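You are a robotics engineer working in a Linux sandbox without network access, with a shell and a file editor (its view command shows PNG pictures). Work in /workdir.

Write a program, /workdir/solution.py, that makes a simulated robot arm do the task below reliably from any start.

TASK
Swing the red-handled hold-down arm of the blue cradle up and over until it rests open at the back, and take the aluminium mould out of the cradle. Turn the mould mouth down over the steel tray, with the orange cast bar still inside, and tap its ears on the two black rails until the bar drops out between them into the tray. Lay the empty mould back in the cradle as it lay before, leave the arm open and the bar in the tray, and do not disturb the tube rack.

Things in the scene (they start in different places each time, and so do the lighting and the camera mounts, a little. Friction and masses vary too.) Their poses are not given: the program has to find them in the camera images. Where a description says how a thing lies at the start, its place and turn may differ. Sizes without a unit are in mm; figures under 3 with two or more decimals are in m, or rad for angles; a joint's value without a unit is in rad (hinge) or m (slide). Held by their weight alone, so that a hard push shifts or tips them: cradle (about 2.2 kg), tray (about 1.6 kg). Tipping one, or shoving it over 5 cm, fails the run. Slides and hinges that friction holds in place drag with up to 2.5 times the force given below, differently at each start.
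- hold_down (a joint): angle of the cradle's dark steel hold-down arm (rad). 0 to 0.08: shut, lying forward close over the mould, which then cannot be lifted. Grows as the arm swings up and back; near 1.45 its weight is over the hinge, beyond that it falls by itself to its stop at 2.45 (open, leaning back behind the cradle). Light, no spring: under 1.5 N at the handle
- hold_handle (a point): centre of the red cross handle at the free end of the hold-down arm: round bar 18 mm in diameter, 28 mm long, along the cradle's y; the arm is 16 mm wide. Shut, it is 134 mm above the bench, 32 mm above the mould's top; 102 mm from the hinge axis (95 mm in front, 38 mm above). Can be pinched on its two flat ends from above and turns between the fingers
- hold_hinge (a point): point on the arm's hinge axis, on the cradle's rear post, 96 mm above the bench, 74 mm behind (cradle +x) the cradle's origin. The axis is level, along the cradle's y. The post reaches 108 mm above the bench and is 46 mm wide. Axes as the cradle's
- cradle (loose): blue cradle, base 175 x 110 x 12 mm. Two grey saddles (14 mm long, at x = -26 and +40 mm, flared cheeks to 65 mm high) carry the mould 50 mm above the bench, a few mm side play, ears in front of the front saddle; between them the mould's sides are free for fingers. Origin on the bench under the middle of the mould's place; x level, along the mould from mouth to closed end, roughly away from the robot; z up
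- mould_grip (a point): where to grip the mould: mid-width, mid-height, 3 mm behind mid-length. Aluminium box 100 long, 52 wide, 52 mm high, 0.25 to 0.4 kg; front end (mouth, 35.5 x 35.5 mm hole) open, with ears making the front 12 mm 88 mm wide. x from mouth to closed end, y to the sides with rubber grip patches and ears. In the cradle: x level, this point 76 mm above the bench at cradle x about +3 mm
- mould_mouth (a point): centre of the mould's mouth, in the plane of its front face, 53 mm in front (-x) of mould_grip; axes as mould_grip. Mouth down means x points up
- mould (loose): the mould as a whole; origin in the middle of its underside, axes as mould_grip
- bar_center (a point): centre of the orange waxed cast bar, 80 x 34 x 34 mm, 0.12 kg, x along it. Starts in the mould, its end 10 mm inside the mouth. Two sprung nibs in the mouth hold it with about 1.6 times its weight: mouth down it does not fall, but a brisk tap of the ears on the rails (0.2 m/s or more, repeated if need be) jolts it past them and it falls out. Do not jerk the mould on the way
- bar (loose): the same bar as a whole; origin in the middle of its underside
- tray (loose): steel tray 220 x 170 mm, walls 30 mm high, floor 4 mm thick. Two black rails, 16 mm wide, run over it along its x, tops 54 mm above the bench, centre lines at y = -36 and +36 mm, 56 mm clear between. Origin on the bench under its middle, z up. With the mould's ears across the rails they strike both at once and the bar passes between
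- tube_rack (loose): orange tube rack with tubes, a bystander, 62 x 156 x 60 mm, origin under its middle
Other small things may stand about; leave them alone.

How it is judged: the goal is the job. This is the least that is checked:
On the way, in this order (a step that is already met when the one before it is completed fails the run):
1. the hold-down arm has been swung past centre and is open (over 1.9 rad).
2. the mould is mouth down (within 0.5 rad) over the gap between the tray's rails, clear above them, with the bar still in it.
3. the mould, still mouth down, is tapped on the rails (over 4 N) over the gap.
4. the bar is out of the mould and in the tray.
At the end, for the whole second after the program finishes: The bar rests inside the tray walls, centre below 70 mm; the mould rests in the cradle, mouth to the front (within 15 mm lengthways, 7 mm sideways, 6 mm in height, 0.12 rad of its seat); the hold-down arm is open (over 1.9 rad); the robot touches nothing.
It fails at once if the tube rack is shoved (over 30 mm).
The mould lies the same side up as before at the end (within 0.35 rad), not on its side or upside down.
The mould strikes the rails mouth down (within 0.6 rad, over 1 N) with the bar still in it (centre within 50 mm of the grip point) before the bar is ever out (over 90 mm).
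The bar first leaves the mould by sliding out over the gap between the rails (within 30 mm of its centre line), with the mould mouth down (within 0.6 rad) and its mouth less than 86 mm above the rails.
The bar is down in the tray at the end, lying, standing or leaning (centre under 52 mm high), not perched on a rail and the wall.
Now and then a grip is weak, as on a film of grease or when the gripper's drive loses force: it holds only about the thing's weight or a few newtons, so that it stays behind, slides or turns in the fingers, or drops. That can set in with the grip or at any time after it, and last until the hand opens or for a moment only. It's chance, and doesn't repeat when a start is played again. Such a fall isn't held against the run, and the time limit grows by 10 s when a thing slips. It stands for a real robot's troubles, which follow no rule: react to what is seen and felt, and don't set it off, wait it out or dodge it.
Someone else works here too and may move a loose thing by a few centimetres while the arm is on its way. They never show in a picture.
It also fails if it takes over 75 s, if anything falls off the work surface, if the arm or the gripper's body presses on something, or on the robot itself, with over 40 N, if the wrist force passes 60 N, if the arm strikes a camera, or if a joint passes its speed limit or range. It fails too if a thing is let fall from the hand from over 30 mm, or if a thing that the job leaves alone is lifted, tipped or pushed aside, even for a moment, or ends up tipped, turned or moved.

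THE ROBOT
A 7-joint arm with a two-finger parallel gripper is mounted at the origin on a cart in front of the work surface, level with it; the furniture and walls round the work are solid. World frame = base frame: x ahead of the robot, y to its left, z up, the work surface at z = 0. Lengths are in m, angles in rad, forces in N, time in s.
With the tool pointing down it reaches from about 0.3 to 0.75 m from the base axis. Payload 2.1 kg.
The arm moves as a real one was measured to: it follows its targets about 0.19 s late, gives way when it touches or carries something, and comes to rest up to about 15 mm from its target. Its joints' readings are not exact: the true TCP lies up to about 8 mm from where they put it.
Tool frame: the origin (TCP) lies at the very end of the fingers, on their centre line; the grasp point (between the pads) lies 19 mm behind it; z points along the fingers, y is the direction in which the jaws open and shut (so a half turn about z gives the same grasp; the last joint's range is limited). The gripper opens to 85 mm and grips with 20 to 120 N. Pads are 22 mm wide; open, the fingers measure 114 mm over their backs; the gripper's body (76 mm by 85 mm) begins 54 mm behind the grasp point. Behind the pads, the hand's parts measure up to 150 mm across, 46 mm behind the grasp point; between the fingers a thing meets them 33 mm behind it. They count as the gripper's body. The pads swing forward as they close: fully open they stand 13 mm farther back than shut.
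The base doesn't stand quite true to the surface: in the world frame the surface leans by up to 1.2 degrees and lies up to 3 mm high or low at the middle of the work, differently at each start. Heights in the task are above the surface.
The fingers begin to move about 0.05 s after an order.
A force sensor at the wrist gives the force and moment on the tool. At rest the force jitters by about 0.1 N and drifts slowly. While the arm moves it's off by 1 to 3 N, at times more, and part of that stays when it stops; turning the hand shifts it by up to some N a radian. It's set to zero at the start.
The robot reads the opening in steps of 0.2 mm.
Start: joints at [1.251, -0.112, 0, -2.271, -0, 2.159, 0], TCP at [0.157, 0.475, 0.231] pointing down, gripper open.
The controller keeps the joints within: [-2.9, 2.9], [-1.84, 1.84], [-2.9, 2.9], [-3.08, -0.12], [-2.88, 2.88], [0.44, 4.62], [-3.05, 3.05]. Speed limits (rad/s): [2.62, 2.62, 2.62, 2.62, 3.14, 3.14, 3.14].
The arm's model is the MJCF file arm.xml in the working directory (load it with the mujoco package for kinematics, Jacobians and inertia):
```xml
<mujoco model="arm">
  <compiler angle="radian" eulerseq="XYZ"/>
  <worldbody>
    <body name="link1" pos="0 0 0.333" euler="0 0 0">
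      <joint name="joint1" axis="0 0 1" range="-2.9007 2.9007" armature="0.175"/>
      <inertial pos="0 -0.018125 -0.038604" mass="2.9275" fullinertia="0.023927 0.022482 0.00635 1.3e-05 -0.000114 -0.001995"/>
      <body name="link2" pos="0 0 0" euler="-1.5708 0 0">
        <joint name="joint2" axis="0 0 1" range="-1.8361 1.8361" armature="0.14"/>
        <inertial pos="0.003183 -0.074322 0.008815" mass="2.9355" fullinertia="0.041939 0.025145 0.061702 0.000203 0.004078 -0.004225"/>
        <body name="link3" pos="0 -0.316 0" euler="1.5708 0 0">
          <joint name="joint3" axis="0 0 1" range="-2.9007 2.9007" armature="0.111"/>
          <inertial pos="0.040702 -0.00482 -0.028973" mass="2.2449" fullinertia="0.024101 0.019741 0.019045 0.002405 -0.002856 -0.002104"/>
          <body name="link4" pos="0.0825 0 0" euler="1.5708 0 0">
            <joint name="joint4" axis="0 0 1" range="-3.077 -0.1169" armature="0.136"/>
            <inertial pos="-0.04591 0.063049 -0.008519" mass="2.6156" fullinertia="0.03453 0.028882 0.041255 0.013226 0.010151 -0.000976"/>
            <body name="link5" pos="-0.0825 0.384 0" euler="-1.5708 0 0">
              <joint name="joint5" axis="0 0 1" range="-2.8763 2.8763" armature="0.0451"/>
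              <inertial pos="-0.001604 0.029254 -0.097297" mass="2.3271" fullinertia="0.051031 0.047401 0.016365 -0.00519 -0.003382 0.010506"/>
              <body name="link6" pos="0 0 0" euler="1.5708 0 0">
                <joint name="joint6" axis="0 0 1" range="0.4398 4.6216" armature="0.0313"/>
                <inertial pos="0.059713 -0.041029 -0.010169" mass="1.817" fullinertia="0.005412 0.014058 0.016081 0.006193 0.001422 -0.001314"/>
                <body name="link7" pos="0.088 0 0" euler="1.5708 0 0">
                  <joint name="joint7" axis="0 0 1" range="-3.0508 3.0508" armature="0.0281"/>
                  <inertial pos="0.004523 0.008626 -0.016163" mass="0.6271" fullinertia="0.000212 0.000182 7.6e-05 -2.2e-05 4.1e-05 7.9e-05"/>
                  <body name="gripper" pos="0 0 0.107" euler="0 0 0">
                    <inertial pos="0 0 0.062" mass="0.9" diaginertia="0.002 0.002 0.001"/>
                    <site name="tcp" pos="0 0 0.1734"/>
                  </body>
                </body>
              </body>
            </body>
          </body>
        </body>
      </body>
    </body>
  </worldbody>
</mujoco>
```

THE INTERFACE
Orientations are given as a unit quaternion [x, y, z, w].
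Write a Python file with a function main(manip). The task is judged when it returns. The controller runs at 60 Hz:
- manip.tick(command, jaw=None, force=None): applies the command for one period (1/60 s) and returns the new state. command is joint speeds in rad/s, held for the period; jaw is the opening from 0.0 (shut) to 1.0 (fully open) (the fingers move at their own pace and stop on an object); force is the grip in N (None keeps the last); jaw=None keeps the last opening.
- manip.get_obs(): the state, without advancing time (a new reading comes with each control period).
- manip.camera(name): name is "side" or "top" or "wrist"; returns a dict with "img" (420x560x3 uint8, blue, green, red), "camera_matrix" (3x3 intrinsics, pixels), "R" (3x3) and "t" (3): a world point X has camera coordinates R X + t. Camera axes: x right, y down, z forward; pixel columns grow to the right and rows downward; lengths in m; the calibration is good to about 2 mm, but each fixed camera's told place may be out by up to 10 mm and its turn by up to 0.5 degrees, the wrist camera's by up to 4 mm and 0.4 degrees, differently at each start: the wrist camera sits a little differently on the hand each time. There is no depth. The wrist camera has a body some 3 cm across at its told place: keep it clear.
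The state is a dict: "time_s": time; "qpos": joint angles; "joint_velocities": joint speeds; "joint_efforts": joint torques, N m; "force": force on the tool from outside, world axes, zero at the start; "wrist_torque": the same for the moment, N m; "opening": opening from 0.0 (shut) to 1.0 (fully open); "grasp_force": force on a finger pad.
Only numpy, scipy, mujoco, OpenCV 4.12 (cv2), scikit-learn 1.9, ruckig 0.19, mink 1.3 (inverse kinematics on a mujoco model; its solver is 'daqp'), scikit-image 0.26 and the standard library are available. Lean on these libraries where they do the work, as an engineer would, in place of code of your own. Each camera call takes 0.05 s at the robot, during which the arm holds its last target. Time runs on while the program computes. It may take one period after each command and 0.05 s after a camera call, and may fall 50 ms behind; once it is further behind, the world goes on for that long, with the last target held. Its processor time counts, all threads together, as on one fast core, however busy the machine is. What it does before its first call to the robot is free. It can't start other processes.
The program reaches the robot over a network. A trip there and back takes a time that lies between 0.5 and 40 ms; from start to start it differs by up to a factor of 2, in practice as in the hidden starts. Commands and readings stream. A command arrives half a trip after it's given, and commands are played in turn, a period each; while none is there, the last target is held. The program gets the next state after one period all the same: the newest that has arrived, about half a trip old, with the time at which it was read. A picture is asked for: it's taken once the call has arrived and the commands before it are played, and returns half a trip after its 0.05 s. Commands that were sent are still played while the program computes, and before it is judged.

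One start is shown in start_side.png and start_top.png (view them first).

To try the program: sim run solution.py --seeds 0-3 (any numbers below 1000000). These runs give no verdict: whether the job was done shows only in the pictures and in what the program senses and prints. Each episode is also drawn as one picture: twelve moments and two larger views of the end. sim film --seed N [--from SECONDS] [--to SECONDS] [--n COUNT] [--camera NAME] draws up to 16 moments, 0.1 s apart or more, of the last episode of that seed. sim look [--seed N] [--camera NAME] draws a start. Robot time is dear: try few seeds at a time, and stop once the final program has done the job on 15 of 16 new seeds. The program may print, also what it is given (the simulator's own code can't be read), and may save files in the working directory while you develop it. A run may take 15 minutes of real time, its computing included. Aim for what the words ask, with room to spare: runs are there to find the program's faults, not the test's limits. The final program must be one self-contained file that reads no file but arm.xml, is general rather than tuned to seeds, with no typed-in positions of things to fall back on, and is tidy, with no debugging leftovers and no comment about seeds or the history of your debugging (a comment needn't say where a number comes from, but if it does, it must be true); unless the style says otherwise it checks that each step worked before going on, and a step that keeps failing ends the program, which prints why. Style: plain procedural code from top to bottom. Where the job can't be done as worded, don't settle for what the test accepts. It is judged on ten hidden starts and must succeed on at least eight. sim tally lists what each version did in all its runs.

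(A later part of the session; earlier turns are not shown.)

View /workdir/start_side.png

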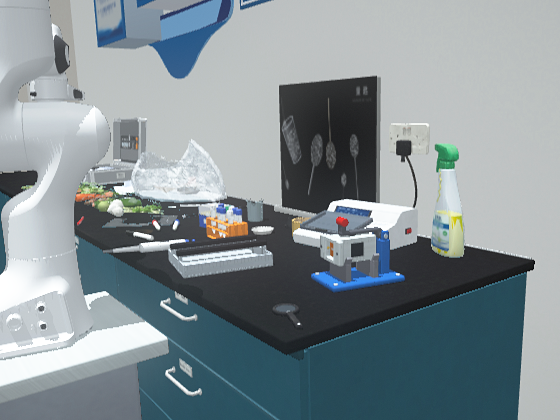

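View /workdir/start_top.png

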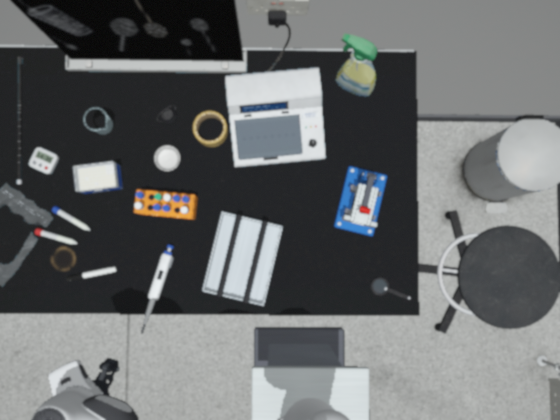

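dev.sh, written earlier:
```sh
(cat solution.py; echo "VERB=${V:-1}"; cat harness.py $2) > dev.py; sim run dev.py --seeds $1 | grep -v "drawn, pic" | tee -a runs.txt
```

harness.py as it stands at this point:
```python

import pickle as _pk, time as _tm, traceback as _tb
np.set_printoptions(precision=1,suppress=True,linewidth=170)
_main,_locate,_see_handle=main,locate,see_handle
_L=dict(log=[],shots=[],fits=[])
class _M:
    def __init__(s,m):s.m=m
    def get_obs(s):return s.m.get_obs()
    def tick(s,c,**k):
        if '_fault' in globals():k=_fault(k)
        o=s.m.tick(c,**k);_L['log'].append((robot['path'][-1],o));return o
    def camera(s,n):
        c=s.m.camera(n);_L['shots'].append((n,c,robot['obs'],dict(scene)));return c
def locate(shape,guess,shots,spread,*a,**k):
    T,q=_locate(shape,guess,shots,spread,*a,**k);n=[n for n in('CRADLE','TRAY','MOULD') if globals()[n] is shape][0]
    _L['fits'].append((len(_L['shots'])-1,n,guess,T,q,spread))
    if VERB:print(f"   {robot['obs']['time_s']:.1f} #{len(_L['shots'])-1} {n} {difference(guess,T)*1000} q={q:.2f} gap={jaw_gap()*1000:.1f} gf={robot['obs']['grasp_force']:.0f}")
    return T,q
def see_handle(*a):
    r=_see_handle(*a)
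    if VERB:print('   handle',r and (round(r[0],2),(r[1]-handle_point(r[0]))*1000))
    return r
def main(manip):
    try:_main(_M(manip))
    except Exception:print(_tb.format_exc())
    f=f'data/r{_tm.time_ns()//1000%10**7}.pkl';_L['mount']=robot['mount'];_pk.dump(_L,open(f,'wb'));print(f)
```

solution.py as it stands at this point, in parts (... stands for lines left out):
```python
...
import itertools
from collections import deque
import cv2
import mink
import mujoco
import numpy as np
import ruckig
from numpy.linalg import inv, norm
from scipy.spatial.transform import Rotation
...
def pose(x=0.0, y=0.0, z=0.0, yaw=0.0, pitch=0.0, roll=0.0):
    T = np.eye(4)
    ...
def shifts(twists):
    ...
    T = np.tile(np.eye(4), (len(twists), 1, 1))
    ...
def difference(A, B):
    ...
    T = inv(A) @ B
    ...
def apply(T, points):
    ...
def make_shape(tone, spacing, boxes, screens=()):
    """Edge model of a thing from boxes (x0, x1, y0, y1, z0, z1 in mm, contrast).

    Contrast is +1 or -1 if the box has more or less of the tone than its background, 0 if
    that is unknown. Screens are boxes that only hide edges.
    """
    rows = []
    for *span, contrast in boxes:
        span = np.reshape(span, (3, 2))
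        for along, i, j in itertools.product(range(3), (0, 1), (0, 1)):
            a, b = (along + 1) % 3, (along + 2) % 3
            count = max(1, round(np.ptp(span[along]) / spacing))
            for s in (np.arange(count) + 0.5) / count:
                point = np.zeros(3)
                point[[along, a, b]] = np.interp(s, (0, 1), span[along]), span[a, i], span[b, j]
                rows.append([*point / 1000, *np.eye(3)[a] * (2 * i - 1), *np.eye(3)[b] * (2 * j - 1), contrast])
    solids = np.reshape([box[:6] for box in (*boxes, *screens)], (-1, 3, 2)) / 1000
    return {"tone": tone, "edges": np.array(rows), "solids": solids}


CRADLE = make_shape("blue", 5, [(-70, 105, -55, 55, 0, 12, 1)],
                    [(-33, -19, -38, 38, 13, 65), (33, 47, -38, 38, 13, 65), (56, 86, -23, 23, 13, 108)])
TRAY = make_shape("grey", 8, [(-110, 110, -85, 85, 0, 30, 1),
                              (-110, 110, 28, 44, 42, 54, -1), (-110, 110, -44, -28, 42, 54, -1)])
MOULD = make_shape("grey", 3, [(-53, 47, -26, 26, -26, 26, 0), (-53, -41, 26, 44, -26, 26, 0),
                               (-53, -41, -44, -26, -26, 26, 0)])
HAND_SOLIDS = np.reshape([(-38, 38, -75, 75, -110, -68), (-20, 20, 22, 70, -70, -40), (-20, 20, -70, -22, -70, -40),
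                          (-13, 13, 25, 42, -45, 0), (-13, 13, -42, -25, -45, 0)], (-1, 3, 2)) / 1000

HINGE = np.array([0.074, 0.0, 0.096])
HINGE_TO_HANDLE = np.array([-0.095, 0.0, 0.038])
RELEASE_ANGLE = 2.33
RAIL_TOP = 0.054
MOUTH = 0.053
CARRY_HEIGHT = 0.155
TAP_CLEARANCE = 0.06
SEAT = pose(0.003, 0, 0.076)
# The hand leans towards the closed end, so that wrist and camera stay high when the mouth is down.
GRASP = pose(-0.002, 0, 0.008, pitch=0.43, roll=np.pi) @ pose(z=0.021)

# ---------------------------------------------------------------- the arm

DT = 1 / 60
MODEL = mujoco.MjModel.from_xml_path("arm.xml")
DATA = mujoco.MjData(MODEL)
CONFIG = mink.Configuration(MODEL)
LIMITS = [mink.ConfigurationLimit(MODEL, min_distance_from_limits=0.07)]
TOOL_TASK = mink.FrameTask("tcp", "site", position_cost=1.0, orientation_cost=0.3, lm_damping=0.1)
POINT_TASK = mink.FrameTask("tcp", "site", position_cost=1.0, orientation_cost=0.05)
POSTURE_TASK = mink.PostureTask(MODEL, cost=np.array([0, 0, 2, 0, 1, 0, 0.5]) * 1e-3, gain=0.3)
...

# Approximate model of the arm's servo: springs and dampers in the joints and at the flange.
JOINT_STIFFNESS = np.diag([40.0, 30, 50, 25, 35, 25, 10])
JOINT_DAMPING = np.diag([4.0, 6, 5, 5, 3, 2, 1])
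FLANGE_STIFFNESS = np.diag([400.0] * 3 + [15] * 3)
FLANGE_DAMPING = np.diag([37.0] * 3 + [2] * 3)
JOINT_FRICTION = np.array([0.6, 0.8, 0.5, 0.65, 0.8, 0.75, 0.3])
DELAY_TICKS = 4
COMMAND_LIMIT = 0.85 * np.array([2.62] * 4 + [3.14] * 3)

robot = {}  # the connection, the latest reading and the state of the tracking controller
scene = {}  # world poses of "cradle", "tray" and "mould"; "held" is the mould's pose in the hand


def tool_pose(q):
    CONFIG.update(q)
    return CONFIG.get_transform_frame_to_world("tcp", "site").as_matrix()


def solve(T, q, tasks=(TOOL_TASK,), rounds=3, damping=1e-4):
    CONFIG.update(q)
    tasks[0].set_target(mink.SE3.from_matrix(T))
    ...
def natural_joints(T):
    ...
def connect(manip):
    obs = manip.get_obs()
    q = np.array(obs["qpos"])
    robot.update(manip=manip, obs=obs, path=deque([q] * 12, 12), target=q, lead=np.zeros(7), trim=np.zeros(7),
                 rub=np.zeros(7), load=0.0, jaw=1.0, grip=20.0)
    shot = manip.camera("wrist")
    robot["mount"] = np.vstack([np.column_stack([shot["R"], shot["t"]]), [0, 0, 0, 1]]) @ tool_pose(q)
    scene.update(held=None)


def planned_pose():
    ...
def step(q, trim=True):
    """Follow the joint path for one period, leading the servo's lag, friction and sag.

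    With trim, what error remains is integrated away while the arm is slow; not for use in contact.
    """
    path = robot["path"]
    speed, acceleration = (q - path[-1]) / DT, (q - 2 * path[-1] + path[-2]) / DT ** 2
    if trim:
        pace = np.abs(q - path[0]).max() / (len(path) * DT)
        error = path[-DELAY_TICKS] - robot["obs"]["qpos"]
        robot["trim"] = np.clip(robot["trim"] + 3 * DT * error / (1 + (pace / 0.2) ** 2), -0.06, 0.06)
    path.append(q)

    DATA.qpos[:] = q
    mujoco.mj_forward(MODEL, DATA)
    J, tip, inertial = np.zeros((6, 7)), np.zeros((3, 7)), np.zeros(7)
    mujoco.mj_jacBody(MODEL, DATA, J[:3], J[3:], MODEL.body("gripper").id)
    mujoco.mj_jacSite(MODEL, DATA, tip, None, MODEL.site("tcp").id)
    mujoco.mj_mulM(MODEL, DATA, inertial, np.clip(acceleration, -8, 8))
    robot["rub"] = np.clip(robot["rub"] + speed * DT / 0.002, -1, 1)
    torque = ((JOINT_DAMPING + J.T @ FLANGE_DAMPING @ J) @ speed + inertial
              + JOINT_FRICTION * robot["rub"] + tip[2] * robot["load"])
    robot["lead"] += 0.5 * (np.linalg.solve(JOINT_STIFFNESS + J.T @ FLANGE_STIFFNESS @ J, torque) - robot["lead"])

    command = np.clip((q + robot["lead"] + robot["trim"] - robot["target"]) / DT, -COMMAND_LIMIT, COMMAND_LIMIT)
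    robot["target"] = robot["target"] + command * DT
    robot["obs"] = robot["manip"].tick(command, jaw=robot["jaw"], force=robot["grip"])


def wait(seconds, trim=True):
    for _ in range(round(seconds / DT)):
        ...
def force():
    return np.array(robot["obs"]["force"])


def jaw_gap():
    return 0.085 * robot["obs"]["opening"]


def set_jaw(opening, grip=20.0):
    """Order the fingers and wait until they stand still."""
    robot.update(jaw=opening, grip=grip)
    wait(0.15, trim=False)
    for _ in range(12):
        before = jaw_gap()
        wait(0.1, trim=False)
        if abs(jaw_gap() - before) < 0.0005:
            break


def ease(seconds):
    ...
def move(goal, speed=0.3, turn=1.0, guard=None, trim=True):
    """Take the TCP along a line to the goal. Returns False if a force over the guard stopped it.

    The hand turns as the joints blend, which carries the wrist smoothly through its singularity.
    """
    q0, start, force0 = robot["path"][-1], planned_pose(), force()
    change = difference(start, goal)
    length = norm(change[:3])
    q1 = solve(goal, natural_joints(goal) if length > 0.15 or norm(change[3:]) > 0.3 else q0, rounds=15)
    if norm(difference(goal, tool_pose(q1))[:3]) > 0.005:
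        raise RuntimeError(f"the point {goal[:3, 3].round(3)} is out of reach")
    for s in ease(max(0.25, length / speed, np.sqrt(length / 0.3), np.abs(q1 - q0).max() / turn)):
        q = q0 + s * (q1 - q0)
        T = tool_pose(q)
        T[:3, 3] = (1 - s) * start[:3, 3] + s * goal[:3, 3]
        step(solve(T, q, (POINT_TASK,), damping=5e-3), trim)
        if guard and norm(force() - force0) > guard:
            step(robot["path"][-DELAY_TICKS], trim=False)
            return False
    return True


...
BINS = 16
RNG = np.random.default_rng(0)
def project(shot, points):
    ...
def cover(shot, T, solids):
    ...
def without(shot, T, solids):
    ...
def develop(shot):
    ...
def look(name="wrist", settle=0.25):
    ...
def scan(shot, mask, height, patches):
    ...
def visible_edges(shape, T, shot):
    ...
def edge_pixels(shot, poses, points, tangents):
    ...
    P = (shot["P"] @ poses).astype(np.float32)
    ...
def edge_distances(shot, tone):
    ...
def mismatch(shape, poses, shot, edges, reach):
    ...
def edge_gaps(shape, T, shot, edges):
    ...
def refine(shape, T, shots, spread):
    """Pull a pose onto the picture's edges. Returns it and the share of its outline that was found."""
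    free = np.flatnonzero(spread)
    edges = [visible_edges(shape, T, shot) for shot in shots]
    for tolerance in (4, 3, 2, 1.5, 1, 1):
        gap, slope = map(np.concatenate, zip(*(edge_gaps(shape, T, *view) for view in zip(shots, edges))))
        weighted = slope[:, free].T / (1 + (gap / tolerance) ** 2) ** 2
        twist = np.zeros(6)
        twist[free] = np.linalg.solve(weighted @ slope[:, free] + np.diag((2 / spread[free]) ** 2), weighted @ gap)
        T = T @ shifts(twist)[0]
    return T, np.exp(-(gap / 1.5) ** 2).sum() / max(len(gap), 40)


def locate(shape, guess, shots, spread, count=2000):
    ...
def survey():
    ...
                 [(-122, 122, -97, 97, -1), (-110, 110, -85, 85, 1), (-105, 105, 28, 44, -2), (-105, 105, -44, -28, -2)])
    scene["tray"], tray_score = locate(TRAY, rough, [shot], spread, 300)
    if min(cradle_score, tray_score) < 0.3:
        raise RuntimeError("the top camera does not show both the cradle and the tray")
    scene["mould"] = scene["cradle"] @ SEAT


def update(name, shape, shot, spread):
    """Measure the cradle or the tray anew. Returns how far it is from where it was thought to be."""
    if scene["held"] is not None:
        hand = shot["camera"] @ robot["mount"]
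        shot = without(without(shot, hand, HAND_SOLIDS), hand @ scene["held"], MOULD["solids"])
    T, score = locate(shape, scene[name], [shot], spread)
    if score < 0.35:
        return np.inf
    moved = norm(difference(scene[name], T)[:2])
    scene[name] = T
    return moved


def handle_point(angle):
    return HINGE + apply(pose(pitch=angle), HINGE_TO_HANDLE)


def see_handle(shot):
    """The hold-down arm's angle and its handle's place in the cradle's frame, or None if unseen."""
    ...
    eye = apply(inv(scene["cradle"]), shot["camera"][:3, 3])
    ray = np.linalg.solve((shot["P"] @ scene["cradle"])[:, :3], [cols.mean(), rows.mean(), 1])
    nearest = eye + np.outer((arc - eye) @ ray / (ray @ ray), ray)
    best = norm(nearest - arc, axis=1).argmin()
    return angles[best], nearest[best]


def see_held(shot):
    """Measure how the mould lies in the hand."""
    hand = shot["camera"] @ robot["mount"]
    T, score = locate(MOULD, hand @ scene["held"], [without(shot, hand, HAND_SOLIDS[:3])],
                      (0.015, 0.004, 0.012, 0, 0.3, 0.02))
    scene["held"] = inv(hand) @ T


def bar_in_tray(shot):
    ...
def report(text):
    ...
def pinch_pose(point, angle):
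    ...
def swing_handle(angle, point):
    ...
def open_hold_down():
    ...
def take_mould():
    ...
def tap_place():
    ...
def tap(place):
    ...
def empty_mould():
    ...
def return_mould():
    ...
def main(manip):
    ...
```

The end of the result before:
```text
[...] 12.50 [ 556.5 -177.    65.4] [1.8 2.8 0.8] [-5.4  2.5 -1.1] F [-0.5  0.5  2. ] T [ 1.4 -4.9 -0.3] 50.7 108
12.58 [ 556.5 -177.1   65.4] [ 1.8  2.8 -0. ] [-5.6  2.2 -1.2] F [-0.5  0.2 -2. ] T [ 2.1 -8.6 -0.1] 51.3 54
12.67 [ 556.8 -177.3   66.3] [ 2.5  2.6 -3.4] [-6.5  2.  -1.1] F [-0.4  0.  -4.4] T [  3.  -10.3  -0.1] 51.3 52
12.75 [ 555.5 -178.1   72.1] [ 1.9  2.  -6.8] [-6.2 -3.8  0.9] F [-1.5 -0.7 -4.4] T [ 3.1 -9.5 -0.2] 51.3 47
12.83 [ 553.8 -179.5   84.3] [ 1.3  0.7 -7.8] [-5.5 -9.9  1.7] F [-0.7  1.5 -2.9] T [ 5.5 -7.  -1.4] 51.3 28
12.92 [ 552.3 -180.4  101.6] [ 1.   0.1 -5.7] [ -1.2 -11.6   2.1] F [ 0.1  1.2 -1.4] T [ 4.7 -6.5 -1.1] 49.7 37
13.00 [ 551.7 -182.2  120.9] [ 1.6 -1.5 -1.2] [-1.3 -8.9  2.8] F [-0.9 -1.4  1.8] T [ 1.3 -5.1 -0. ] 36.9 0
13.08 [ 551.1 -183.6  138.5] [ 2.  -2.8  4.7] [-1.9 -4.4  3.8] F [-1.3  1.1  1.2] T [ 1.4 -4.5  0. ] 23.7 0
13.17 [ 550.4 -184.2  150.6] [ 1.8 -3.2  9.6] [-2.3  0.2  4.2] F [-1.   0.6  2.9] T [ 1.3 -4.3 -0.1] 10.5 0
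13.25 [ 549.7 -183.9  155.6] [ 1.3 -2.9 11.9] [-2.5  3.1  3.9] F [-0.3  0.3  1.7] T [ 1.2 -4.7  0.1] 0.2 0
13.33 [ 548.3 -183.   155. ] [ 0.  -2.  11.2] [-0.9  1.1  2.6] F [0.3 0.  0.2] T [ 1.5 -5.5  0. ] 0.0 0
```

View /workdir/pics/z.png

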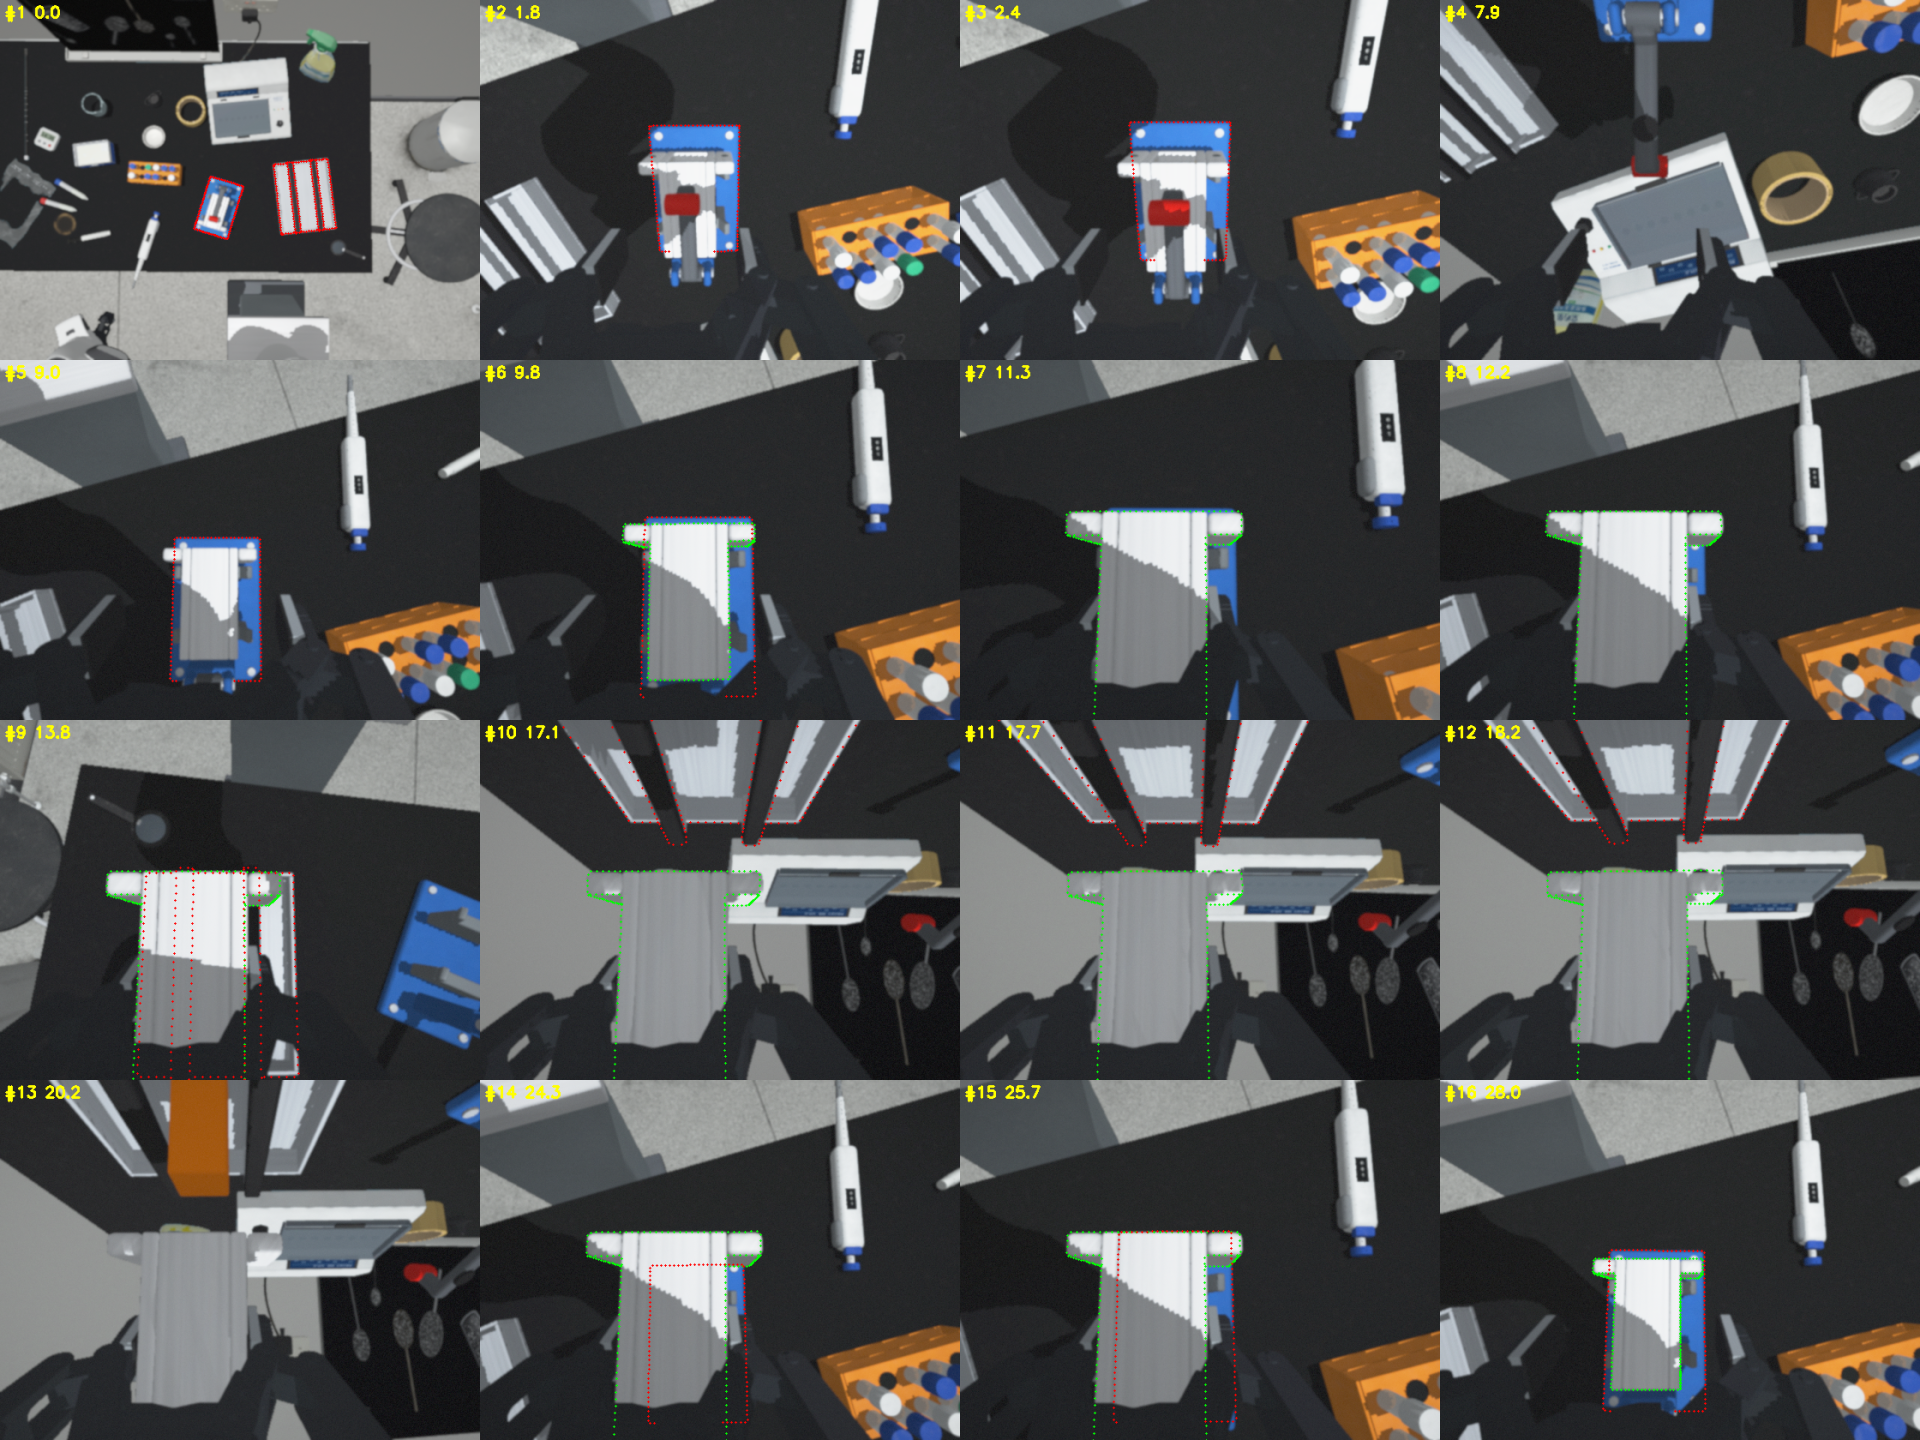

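```bash
cd /workdir; python3 - <<'E'
s=open('solution.py').read()
def rep(a,b):
    global s
    assert s.count(a)==1,a
    s=s.replace(a,b)
rep('''(-53, -41, -44, -26, -26, 26, 0)])''','''(-53, -41, -44, -26, -26, 26, 0),
                               (-15, 15, 26.3, 26.5, -15, 15, -1), (-15, 15, -26.5, -26.3, -15, 15, -1)])''')
a=s.index('HAND_SOLIDS =');b=s.index('HINGE =')
s=s[:a]+'''# Body, knuckles and fingers, in the tool frame.
HAND_SOLIDS = np.reshape([(-38, 38, -60, 60, -130, -73), (-20, 20, 22, 70, -73, -45), (-20, 20, -70, -22, -73, -45),
                          (-11, 11, 29, 52, -45, -3), (-11, 11, -52, -29, -45, -3)], (-1, 3, 2)) / 1000
HAND_POINTS = np.array([point for box in HAND_SOLIDS for point in itertools.product(*np.linspace(*box.T, 5).T)])
TRAY_SOLIDS = np.reshape([(-110, 110, 28, 44, 0, 54), (-110, 110, -44, -28, 0, 54), (-110, 110, 80, 86, 0, 30),
                          (-110, 110, -86, -80, 0, 30), (105, 111, -85, 85, 0, 30), (-111, -105, -85, 85, 0, 30)],
                         (-1, 3, 2)) / 1000

'''+s[b:]
rep('''GRASP = pose(-0.002, 0, 0.008, pitch=0.43, roll=np.pi) @ pose(z=0.021)
''','''BEST_GRIP = np.array([-0.001, 0.008, 0.43])  # pad centre's x and z in the mould, and the hand's pitch
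PAD_TO_TCP = pose(z=0.021)
MOULD_GRIP_FORCE = 100.0
''')
rep('DELAY_TICKS = 4','DELAY_TICKS = 6')
rep('''

def tool_pose(q):''','''

class Slip(Exception):
    """The mould has moved in the fingers or left them, or the grip has gone weak."""


def tool_pose(q):''')
rep('load=0.0, jaw=1.0, grip=20.0)','load=0.0, jaw=1.0, grip=20.0, expect_firm=False)')
rep('scene.update(held=None)','scene.update(held=None, seat=None, emptied=False)')
rep('''    command = np.clip((q + robot["lead"] + robot["trim"] - robot["target"]) / DT, -COMMAND_LIMIT, COMMAND_LIMIT)
''','''    command = (q + robot["lead"] + robot["trim"] - robot["target"]) / DT
    command /= max(1.0, np.abs(command / COMMAND_LIMIT).max())
''')
rep('''def set_jaw(''','''def mould_in_jaws():
    return 0.045 < jaw_gap() < 0.06


def grip_firm():
    return robot["obs"]["grasp_force"] > 0.7 * MOULD_GRIP_FORCE


def feel_grip():
    """If the hold on the mould gives way, brake smoothly and raise Slip."""
    if scene["held"] is None or (mould_in_jaws() and (grip_firm() or not robot["expect_firm"])):
        return
    scene["mould"] = tool_pose(robot["obs"]["qpos"]) @ scene["held"]
    stride = robot["path"][-1] - robot["path"][-2]
    for share in np.linspace(1, 0, 15):
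        step(robot["path"][-1] + share * stride, trim=False)
    raise Slip


def set_jaw(''')
rep('np.sqrt(length / 0.3)','np.sqrt(length / 0.15)')
rep('''damping=5e-3), trim)
''','''damping=5e-3), trim)
        feel_grip()
''')
a=s.index('def update(');b=s.index('def handle_point')
s=s[:a]+'''def hand_in(shot):
    return shot["camera"] @ robot["mount"]


def past_hand(shot):
    """The wrist picture without the hand's body and knuckles."""
    return without(shot, hand_in(shot), HAND_SOLIDS[:3])


def update(name, shape, shot, spread):
    """Measure the cradle or the tray anew. Returns how far off it was, or infinity if it is not seen."""
    if scene["held"] is None:
        shot = past_hand(shot)
    else:
        shot = without(without(shot, hand_in(shot), HAND_SOLIDS), hand_in(shot) @ scene["held"], MOULD["solids"])
    T, score = locate(shape, scene[name], [shot], spread)
    if score < 0.4:
        return np.inf
    moved = norm(difference(scene[name], T)[[0, 1, 5]] * [1, 1, 0.1])
    scene[name] = T
    return moved


'''+s[b:]
rep('max(len(gap), 40)','max(len(gap), 0.25 * sum(len(points) for points, _, _ in edges), 1)')
s=s[:s.index('def see_held')]+'''def see_mould(shot, spread):
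    """Measure the mould where it lies. Returns how far off it was, or infinity if it is not seen."""
    T, score = locate(MOULD, scene["mould"], [past_hand(shot)], spread)
    if score < 0.42:
        return np.inf
    error = difference(scene["cradle"] @ SEAT, T)
    if norm(error[:3]) < 0.015 and norm(error[3:5]) < 0.06:
        T = scene["cradle"] @ SEAT @ pose(*error[:3], yaw=error[5])
    moved = norm(difference(scene["mould"], T) * [1, 1, 1, 0.05, 0.05, 0.05])
    scene["mould"] = T
    return moved


def see_held(shot, margin=0.06):
    """Measure how the mould lies in the hand; a new pose must fit better than the old one by the margin."""
    hand, view = hand_in(shot), [past_hand(shot)]
    before = hand @ scene["held"]
    _, old_score = refine(MOULD, before, view, np.full(6, 1e-4))
    turns = (0,) if old_score > 0.58 else (0, -0.4, 0.4, -0.8, 0.8)
    T, score = max((locate(MOULD, before @ pose(pitch=turn), view, (0.03, 0.003, 0.02, 0, 0.25, 0.015))
                    for turn in turns), key=lambda fit: fit[1])
    if score > max(old_score + margin, 0.45):
        scene["held"] = inv(hand) @ T


def see_fallen_mould(shots):
    """Search for the mould, lying any way, round the spot where it left the hand."""
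    x, y = scene["mould"][:2, 3]
    yaw = np.arctan2(-scene["mould"][0, 1], scene["mould"][1, 1])
    fits = []
    for pitch, turn, roll in itertools.product(np.arange(-4, 4) * np.pi / 6, (-0.5, 0, 0.5), (-0.25, 0.25)):
        guess = pose(x, y, 0.06, yaw + turn) @ pose(roll=roll) @ pose(pitch=pitch)
        reach = norm(guess[:3, :3].T * [0.08, 0.08, 0.045], axis=1)
        fits.append(locate(MOULD, guess, shots, (*reach, 0.3, 0.3, 0.3), 700))
    fits.sort(key=lambda fit: -fit[1])
    return max((locate(MOULD, T, shots, (0.02, 0.012, 0.012, 0.2, 0.2, 0.15)) for T, _ in fits[:6]),
               key=lambda fit: fit[1])


def bar_in_tray(shot):
    gap = np.array([[[-0.105, 0.105], [-0.028, 0.028], [0.004, 0.04]]])
    return (shot["orange"] & cover(shot, scene["tray"], gap)).sum() > 400


def bar_in_mouth(shot):
    """Whether the bar sticks out of the held mould."""
    stub = cover(shot, hand_in(shot) @ scene["held"], np.array([[[-0.066, -0.06], [-0.015, 0.015], [0.015, 0.017]]]))
    return (shot["orange"] & stub).sum() > 0.6 * stub.sum()


# ---------------------------------------------------------------- the hold-down arm


def report(text):
    print(f"{robot['obs']['time_s']:5.1f} s: {text}")


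def rise_to(height, speed=0.15):
    """Lift the TCP straight up to a height, unless it is there already."""
    lift = height - planned_pose()[2, 3]
    if lift > 0.008:
        move(pose(z=lift) @ planned_pose(), speed, trim=False)


def pinch_pose(point, angle):
    """The hand on the handle. It leans outwards as the arm opens, to stay within reach."""
    return scene["cradle"] @ pose(*point, pitch=-0.15 * angle, roll=np.pi) @ pose(z=0.013)


def reach_handle():
    """Bring the open fingers round the handle. Returns the arm's angle and the handle's place."""
    angle, clearance = 0.0, 0.075
    for _ in range(6):
        above = pose(z=clearance) @ pinch_pose(handle_point(angle), angle)
        rise_to(above[2, 3])
        move(above)
        shot = look()
        moved = update("cradle", CRADLE, shot, (0.06, 0.06, 0.006, 0, 0, 0.3))
        seen = see_handle(shot)
        clearance = 0.04 if seen and np.isfinite(moved) else 0.1
        if not seen or moved > 0.01:
            continue
        angle, point = seen
        if move(pinch_pose(point, angle), speed=0.07, guard=6):
            seen = see_handle(look())
            if seen and norm(seen[1] - point) < 0.009:
                return angle, point
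    raise RuntimeError("could not get the fingers round the red handle")


def swing_handle(angle, point):
    """Pinch the handle and lead it round the hinge, giving way to forces across its path."""
    force0 = force()
    set_jaw(0.0)
    offset = point - handle_point(angle)
    for s in ease(1.0 + RELEASE_ANGLE - angle):
        now = angle + s * (RELEASE_ANGLE - angle)
        push = scene["cradle"][:3, :3].T @ (force() - force0)
        if abs(jaw_gap() - 0.028) > 0.006 or norm(push) > 14:
            break
        tangent = np.cross([0, 1, 0], handle_point(now) - HINGE) / norm(HINGE_TO_HANDLE)
        across = push - tangent * (push @ tangent)
        offset += 0.004 * DT * (across - np.clip(across, -1, 1))
        step(solve(pinch_pose(handle_point(now) + offset, now), robot["path"][-1]), trim=False)
    set_jaw(0.75)
    move(pose(z=0.06) @ planned_pose())


def open_hold_down():
    robot["jaw"] = 0.75
    move(pose(z=0.09) @ pinch_pose(handle_point(0), 0))
    rough = scene["cradle"]
    update("cradle", CRADLE, look(), (0.08, 0.08, 0.012, 0, 0, 0.3))
    scene["tray"] = pose(*np.clip((scene["cradle"] - rough)[:3, 3], -0.02, 0.02)) @ scene["tray"]
    for _ in range(3):
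        swing_handle(*reach_handle())
        seen = see_handle(look())
        if seen and seen[0] > 2.1:
            report("the hold-down arm is open")
            return
        report("the hold-down arm did not stay open")
        rise_to(0.23)
        move(pose(z=0.11) @ pinch_pose(handle_point(0), 0))
    raise RuntimeError("the hold-down arm would not open")


# ---------------------------------------------------------------- holding the mould


def grasp_pose(grip):
    """The tool's pose in the mould's frame."""
    x, z, pitch = grip
    return pose(x, 0, z, pitch=pitch, roll=np.pi) @ PAD_TO_TCP


def present_grip():
    pads = inv(PAD_TO_TCP @ scene["held"])
    return np.array([pads[0, 3], pads[2, 3], np.arctan2(-pads[0, 2], -pads[2, 2])])


def grip_serves():
    """Whether this grip will do both for tapping and for laying the mould in the cradle."""
    error = present_grip() - BEST_GRIP
    return grip_firm() and abs(error[0]) < 0.01 and abs(error[1]) < 0.012 and -0.15 < error[2] < 0.3


def touches(points, T, solids):
    return (np.abs(apply(inv(T), points)[:, None] - solids.mean(2)) < np.ptp(solids, axis=2) / 2 + 0.001).all(2).any()


def plan_grasp():
    """The grasp nearest to the best one that the arm can reach with the hand and its camera clear."""
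    changes = itertools.product((0, -0.01, 0.01, -0.02, 0.02, 0.03), (0, 0.007, -0.008, 0.014), np.arange(-8, 9) * 0.14)
    for change in sorted(changes, key=lambda change: norm(np.multiply(change, [40, 40, 1]))):
        grasp = grasp_pose(BEST_GRIP + change)
        T = scene["mould"] @ grasp
        points = apply(T, HAND_POINTS)
        if (T[2, 2] > -0.45 or points[:, 2].min() < 0.008 or (T @ inv(robot["mount"]))[2, 3] < 0.085
                or touches(points, scene["cradle"], CRADLE["solids"]) or touches(points, scene["tray"], TRAY_SOLIDS)
                or touches(apply(T, [[-0.015, 0, -0.052], [0.015, 0, -0.052]]), scene["mould"], MOULD["solids"])
                or touches(points, scene["mould"], MOULD["solids"][1:3])):
            continue
        q = natural_joints(T)
        if q[5] < 4.45 and q[3] < -0.75 and norm(difference(T, tool_pose(q))) < 0.01:
            return grasp
    raise RuntimeError("the mould lies where the hand cannot grip it")


def inspect_cradle():
    """Look down on the cradle with the empty hand and measure it and the mould in it."""
    robot["jaw"] = 1.0
    for _ in range(3):
        move(pose(-0.01, 0, 0.1) @ scene["cradle"] @ SEAT @ grasp_pose(BEST_GRIP * [1, 1, 0.8]), speed=0.2)
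        shot = look()
        if update("cradle", CRADLE, shot, (0.06, 0.06, 0.008, 0, 0, 0.3)) < 0.02:
            scene["mould"] = scene["cradle"] @ SEAT
            if np.isinf(see_mould(shot, (0.02, 0.008, 0.008, 0.15, 0.15, 0.1))):
                find_fallen_mould()
            return
    raise RuntimeError("lost sight of the cradle")


def find_fallen_mould():
    scene["held"] = None
    robot.update(load=0.0, jaw=1.0)
    rise_to(0.2)
    x, y = scene["mould"][:2, 3]
    shots = []
    for side in (-0.04, 0.08):
        move(pose(x - 0.01, y + side, 0.2, pitch=0.15, roll=np.pi))
        shots.append(look())
        for name, shape in (("cradle", CRADLE), ("tray", TRAY)):
            if abs(scene[name][1, 3] - y - side) < 0.18:
                update(name, shape, shots[-1], (0.03, 0.03, 0.006, 0, 0, 0.15))
    scene["mould"], score = see_fallen_mould([past_hand(shot) for shot in shots])
    if score < 0.35:
        raise RuntimeError("the mould fell and cannot be found")


def take_mould():
    """Grip the mould by its sides, wherever it lies, and lift it clear."""
    for _ in range(5):
        above = pose(z=0.06) @ scene["mould"] @ plan_grasp()
        rise_to(above[2, 3])
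        move(above, speed=0.2)
        shot = look()
        in_cradle = inv(scene["cradle"]) @ scene["mould"]
        if norm(difference(SEAT, in_cradle)[:3]) < 0.02:
            update("cradle", CRADLE, shot, (0.06, 0.06, 0.004, 0, 0, 0.3))
            scene["mould"] = scene["cradle"] @ in_cradle
        if see_mould(shot, (0.02, 0.02, 0.01, 0.1, 0.1, 0.1)) > 0.012:
            continue
        grasp = plan_grasp()
        if not move(scene["mould"] @ grasp, speed=0.06, guard=7):
            continue
        planned = scene["mould"]
        if see_mould(look(), (0.03, 0.02, 0.004, 0, 0, 0.15)) > 0.009:
            continue
        if scene["seat"] is None:
            scene["seat"] = SEAT @ pose(x=np.clip(difference(scene["cradle"] @ SEAT, planned)[0], -0.005, -0.001))
        set_jaw(0.0, MOULD_GRIP_FORCE)
        if not mould_in_jaws():
            set_jaw(1.0)
            continue
        scene["held"] = inv(grasp)
        see_held(look(settle=0), margin=-1)
        robot.update(load=3.2 if scene["emptied"] else 4.4, expect_firm=True)
        move(pose(z=0.012) @ planned_pose(), speed=0.025, trim=False)
        return
    raise RuntimeError("could not get a grip on the mould")


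def check_hold(shot):
    feel_grip()
    see_held(shot)
    if robot["expect_firm"] and not grip_serves():
        raise Slip


def move_mould(goal, **how):
    return move(goal @ inv(scene["held"]), **how)


def carry(goal):
    """Lift the mould clear of things and take it gently to a pose in the air."""
    rise_to(planned_pose()[2, 3] + CARRY_HEIGHT - (planned_pose() @ scene["held"])[2, 3], speed=0.08)
    move_mould(goal, speed=0.2, turn=0.8)


def lower_and_release(goal):
    """Lower the mould until it is borne, then let go and lift the hand off. False if it met something early."""
    move_mould(pose(z=-0.007) @ goal, speed=0.04, guard=9, trim=False)
    wait(0.15, trim=False)
    scene["mould"] = tool_pose(robot["obs"]["qpos"]) @ scene["held"]
    if scene["mould"][2, 3] > goal[2, 3] + 0.01:
        return False
    robot["load"] = 0.0
    wait(0.15, trim=False)
    scene["held"] = None
    set_jaw(1.0)
    move(pose(z=0.06) @ planned_pose(), speed=0.1)
    return True


# ---------------------------------------------------------------- at the tray


def rail_place():
    """The mould's pose on the rails, in the tray's frame.

    Close to the robot the wrist runs out of travel, so there it is farther along and leans a little.
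    """
    tray = scene["tray"]
    along = np.clip(0.54 - tray[:2, 3] @ tray[:2, 0], -0.01, 0.04)
    for lean in np.arange(0, 0.3, 0.03):
        place = pose(along, 0, RAIL_TOP + 0.026 * np.sin(lean), pitch=lean - np.pi / 2) @ pose(x=MOUTH)
        hand = place @ inv(scene["held"])
        if (hand @ inv(robot["mount"]))[2, 3] > RAIL_TOP + 0.04 and natural_joints(tray @ hand)[5] < 4.4:
            break
    return place


def hover_over_rails():
    """Hold the mould mouth down, centred over the gap. Returns its place on the rails and the last picture."""
    mould = planned_pose() @ scene["held"]
    if norm((mould - scene["tray"])[:2, 3]) > 0.1:
        over_tray = scene["tray"] @ pose(rail_place()[0, 3], 0, CARRY_HEIGHT, pitch=-np.arcsin(mould[2, 0]))
        carry(over_tray)
        check_hold(look(settle=0.1))
    place = rail_place()
    carry(pose(z=TAP_CLEARANCE) @ scene["tray"] @ place)
    for _ in range(6):
        shot = look(settle=0.35)
        check_hold(shot)
        moved = update("tray", TRAY, shot, (0.06, 0.07, 0.008, 0.02, 0, 0.3))
        error = difference(scene["tray"] @ place, hand_in(shot) @ scene["held"])
        if moved < 0.006 and abs(error[1]) < 0.003 and norm(error[3:]) < 0.06:
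            return scene["tray"] @ place, shot
        if moved > 0.01:
            place = rail_place()
        move_mould(pose(z=TAP_CLEARANCE) @ scene["tray"] @ place, speed=0.05)
    raise RuntimeError("could not line the mould up with the rails")


def tap(on_rails):
    """Strike the rails with the ears at a steady speed and rest there while the bar falls. Returns the force."""
    start = planned_pose()
    order, stroke = ruckig.InputParameter(1), ruckig.Trajectory(1)
    order.target_position = [(start @ scene["held"] - on_rails)[2, 3] + 0.024]
    order.max_velocity, order.max_acceleration, order.min_acceleration, order.max_jerk = [0.3], [1.5], [-4.0], [40]
    ruckig.Ruckig(1).calculate(order, stroke)
    force0, peak = force(), 0.0
    for t in np.arange(DT, stroke.duration + 0.35, DT):
        step(solve(pose(z=-stroke.at_time(min(t, stroke.duration))[0][0]) @ start, robot["path"][-1]), trim=False)
        feel_grip()
        peak = max(peak, force()[2] - force0[2])
    return peak


def empty_mould():
    for _ in range(5):
        on_rails, shot = hover_over_rails()
        dropped = bar_in_tray(shot)
        if not dropped or bar_in_mouth(shot):
            report(f"tapped the rails with {tap(on_rails):.0f} N")
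            dropped = bar_in_tray(look(settle=0))
            move_mould(pose(z=TAP_CLEARANCE) @ on_rails, speed=0.07, trim=False)
            shot = look()
        scene["emptied"] = (dropped or bar_in_tray(shot)) and not bar_in_mouth(shot)
        if scene["emptied"]:
            robot["load"] = 3.2
            report("the bar is in the tray")
            check_hold(shot)
            return
    raise RuntimeError("the bar would not come out")


def stand_on_rails():
    for _ in range(2):
        if lower_and_release(hover_over_rails()[0]):
            return
    raise RuntimeError("could not stand the mould on the rails")


# ---------------------------------------------------------------- back at the cradle


def seat_pose(height=0.0, dip=0.0):
    """The held mould over its seat, its mouth dipped at least enough to keep the hand off the rear post."""
    return scene["cradle"] @ scene["seat"] @ pose(z=height, pitch=-max(dip, present_grip()[2] - 0.5))


def lay_in_cradle():
    """Set the mould on the saddles. Held level it hides the cradle, so its mouth is dipped for the look."""
    dip = 0.35
    for _ in range(6):
        carry(pose(z=CARRY_HEIGHT - SEAT[2, 3]) @ seat_pose(dip=dip))
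        shot = look()
        check_hold(shot)
        moved = update("cradle", CRADLE, shot, (0.06, 0.06, 0, 0, 0, 0.3))
        dip = 0.35 if np.isfinite(moved) else 0.8
        if moved > 0.012:
            continue
        if not move_mould(seat_pose(0.024), speed=0.06, guard=8):
            continue
        wait(0.3)
        if lower_and_release(seat_pose()):
            inspect_cradle()
            return
    raise RuntimeError("could not lay the mould in the cradle")


def seated():
    error = difference(scene["cradle"] @ SEAT, scene["mould"])
    return (np.abs(error[:3]) < [0.01, 0.005, 0.005]).all() and norm(error[3:]) < 0.08


def set_down():
    """Put a badly held mould down, in the cradle or on the rails, to grip it afresh."""
    robot["expect_firm"] = False
    mould, pitch = planned_pose() @ scene["held"], present_grip()[2]
    error = difference(scene["cradle"] @ SEAT, mould)
    if norm(error[:2]) < 0.008 and error[2] < 0.05 and lower_and_release(pose(z=-max(error[2], 0)) @ mould):
        inspect_cradle()
    elif pitch > 0.85 or (pitch > 0.2 and mould[2, 0] > 0.7):
        stand_on_rails()
    else:
        lay_in_cradle()


# ---------------------------------------------------------------- the job


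def empty_and_return_mould():
    """Work through the mould's steps; after a slip, go on from wherever the mould is."""
    for _ in range(8):
        try:
            if scene["held"] is not None and not mould_in_jaws():
                report("the mould has left the fingers")
                find_fallen_mould()
            if scene["held"] is None and not (scene["emptied"] and seated()):
                take_mould()
            if scene["held"] is not None:
                robot["expect_firm"] = False
                check_hold(look(settle=0.1))
                if grip_serves():
                    robot["expect_firm"] = True
                    if not scene["emptied"]:
                        empty_mould()
                    lay_in_cradle()
                else:
                    report("setting the mould down to grip it afresh")
                    set_down()
            if scene["emptied"] and seated():
                report("the empty mould is back in the cradle")
                return
        except Slip:
            report("the grip on the mould gave way")
    raise RuntimeError("the mould keeps slipping or will not seat")


def main(manip):
    connect(manip)
    try:
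        survey()
        open_hold_down()
        inspect_cradle()
        empty_and_return_mould()
    except RuntimeError as reason:
        report(f"stopped: {reason}")
'''
open('solution.py','w').write(s)
h=open('harness.py').read()
h=h.replace("_L['log'].append((robot['path'][-1],o))","_L['log'].append((robot['path'][-1],o,robot['target']))")
h=h.replace("    _L['fits'].append","    if a and a[0]==700:return T,q\n    _L['fits'].append")
open('harness.py','w').write(h)
E
sh dev.sh 1-4
```

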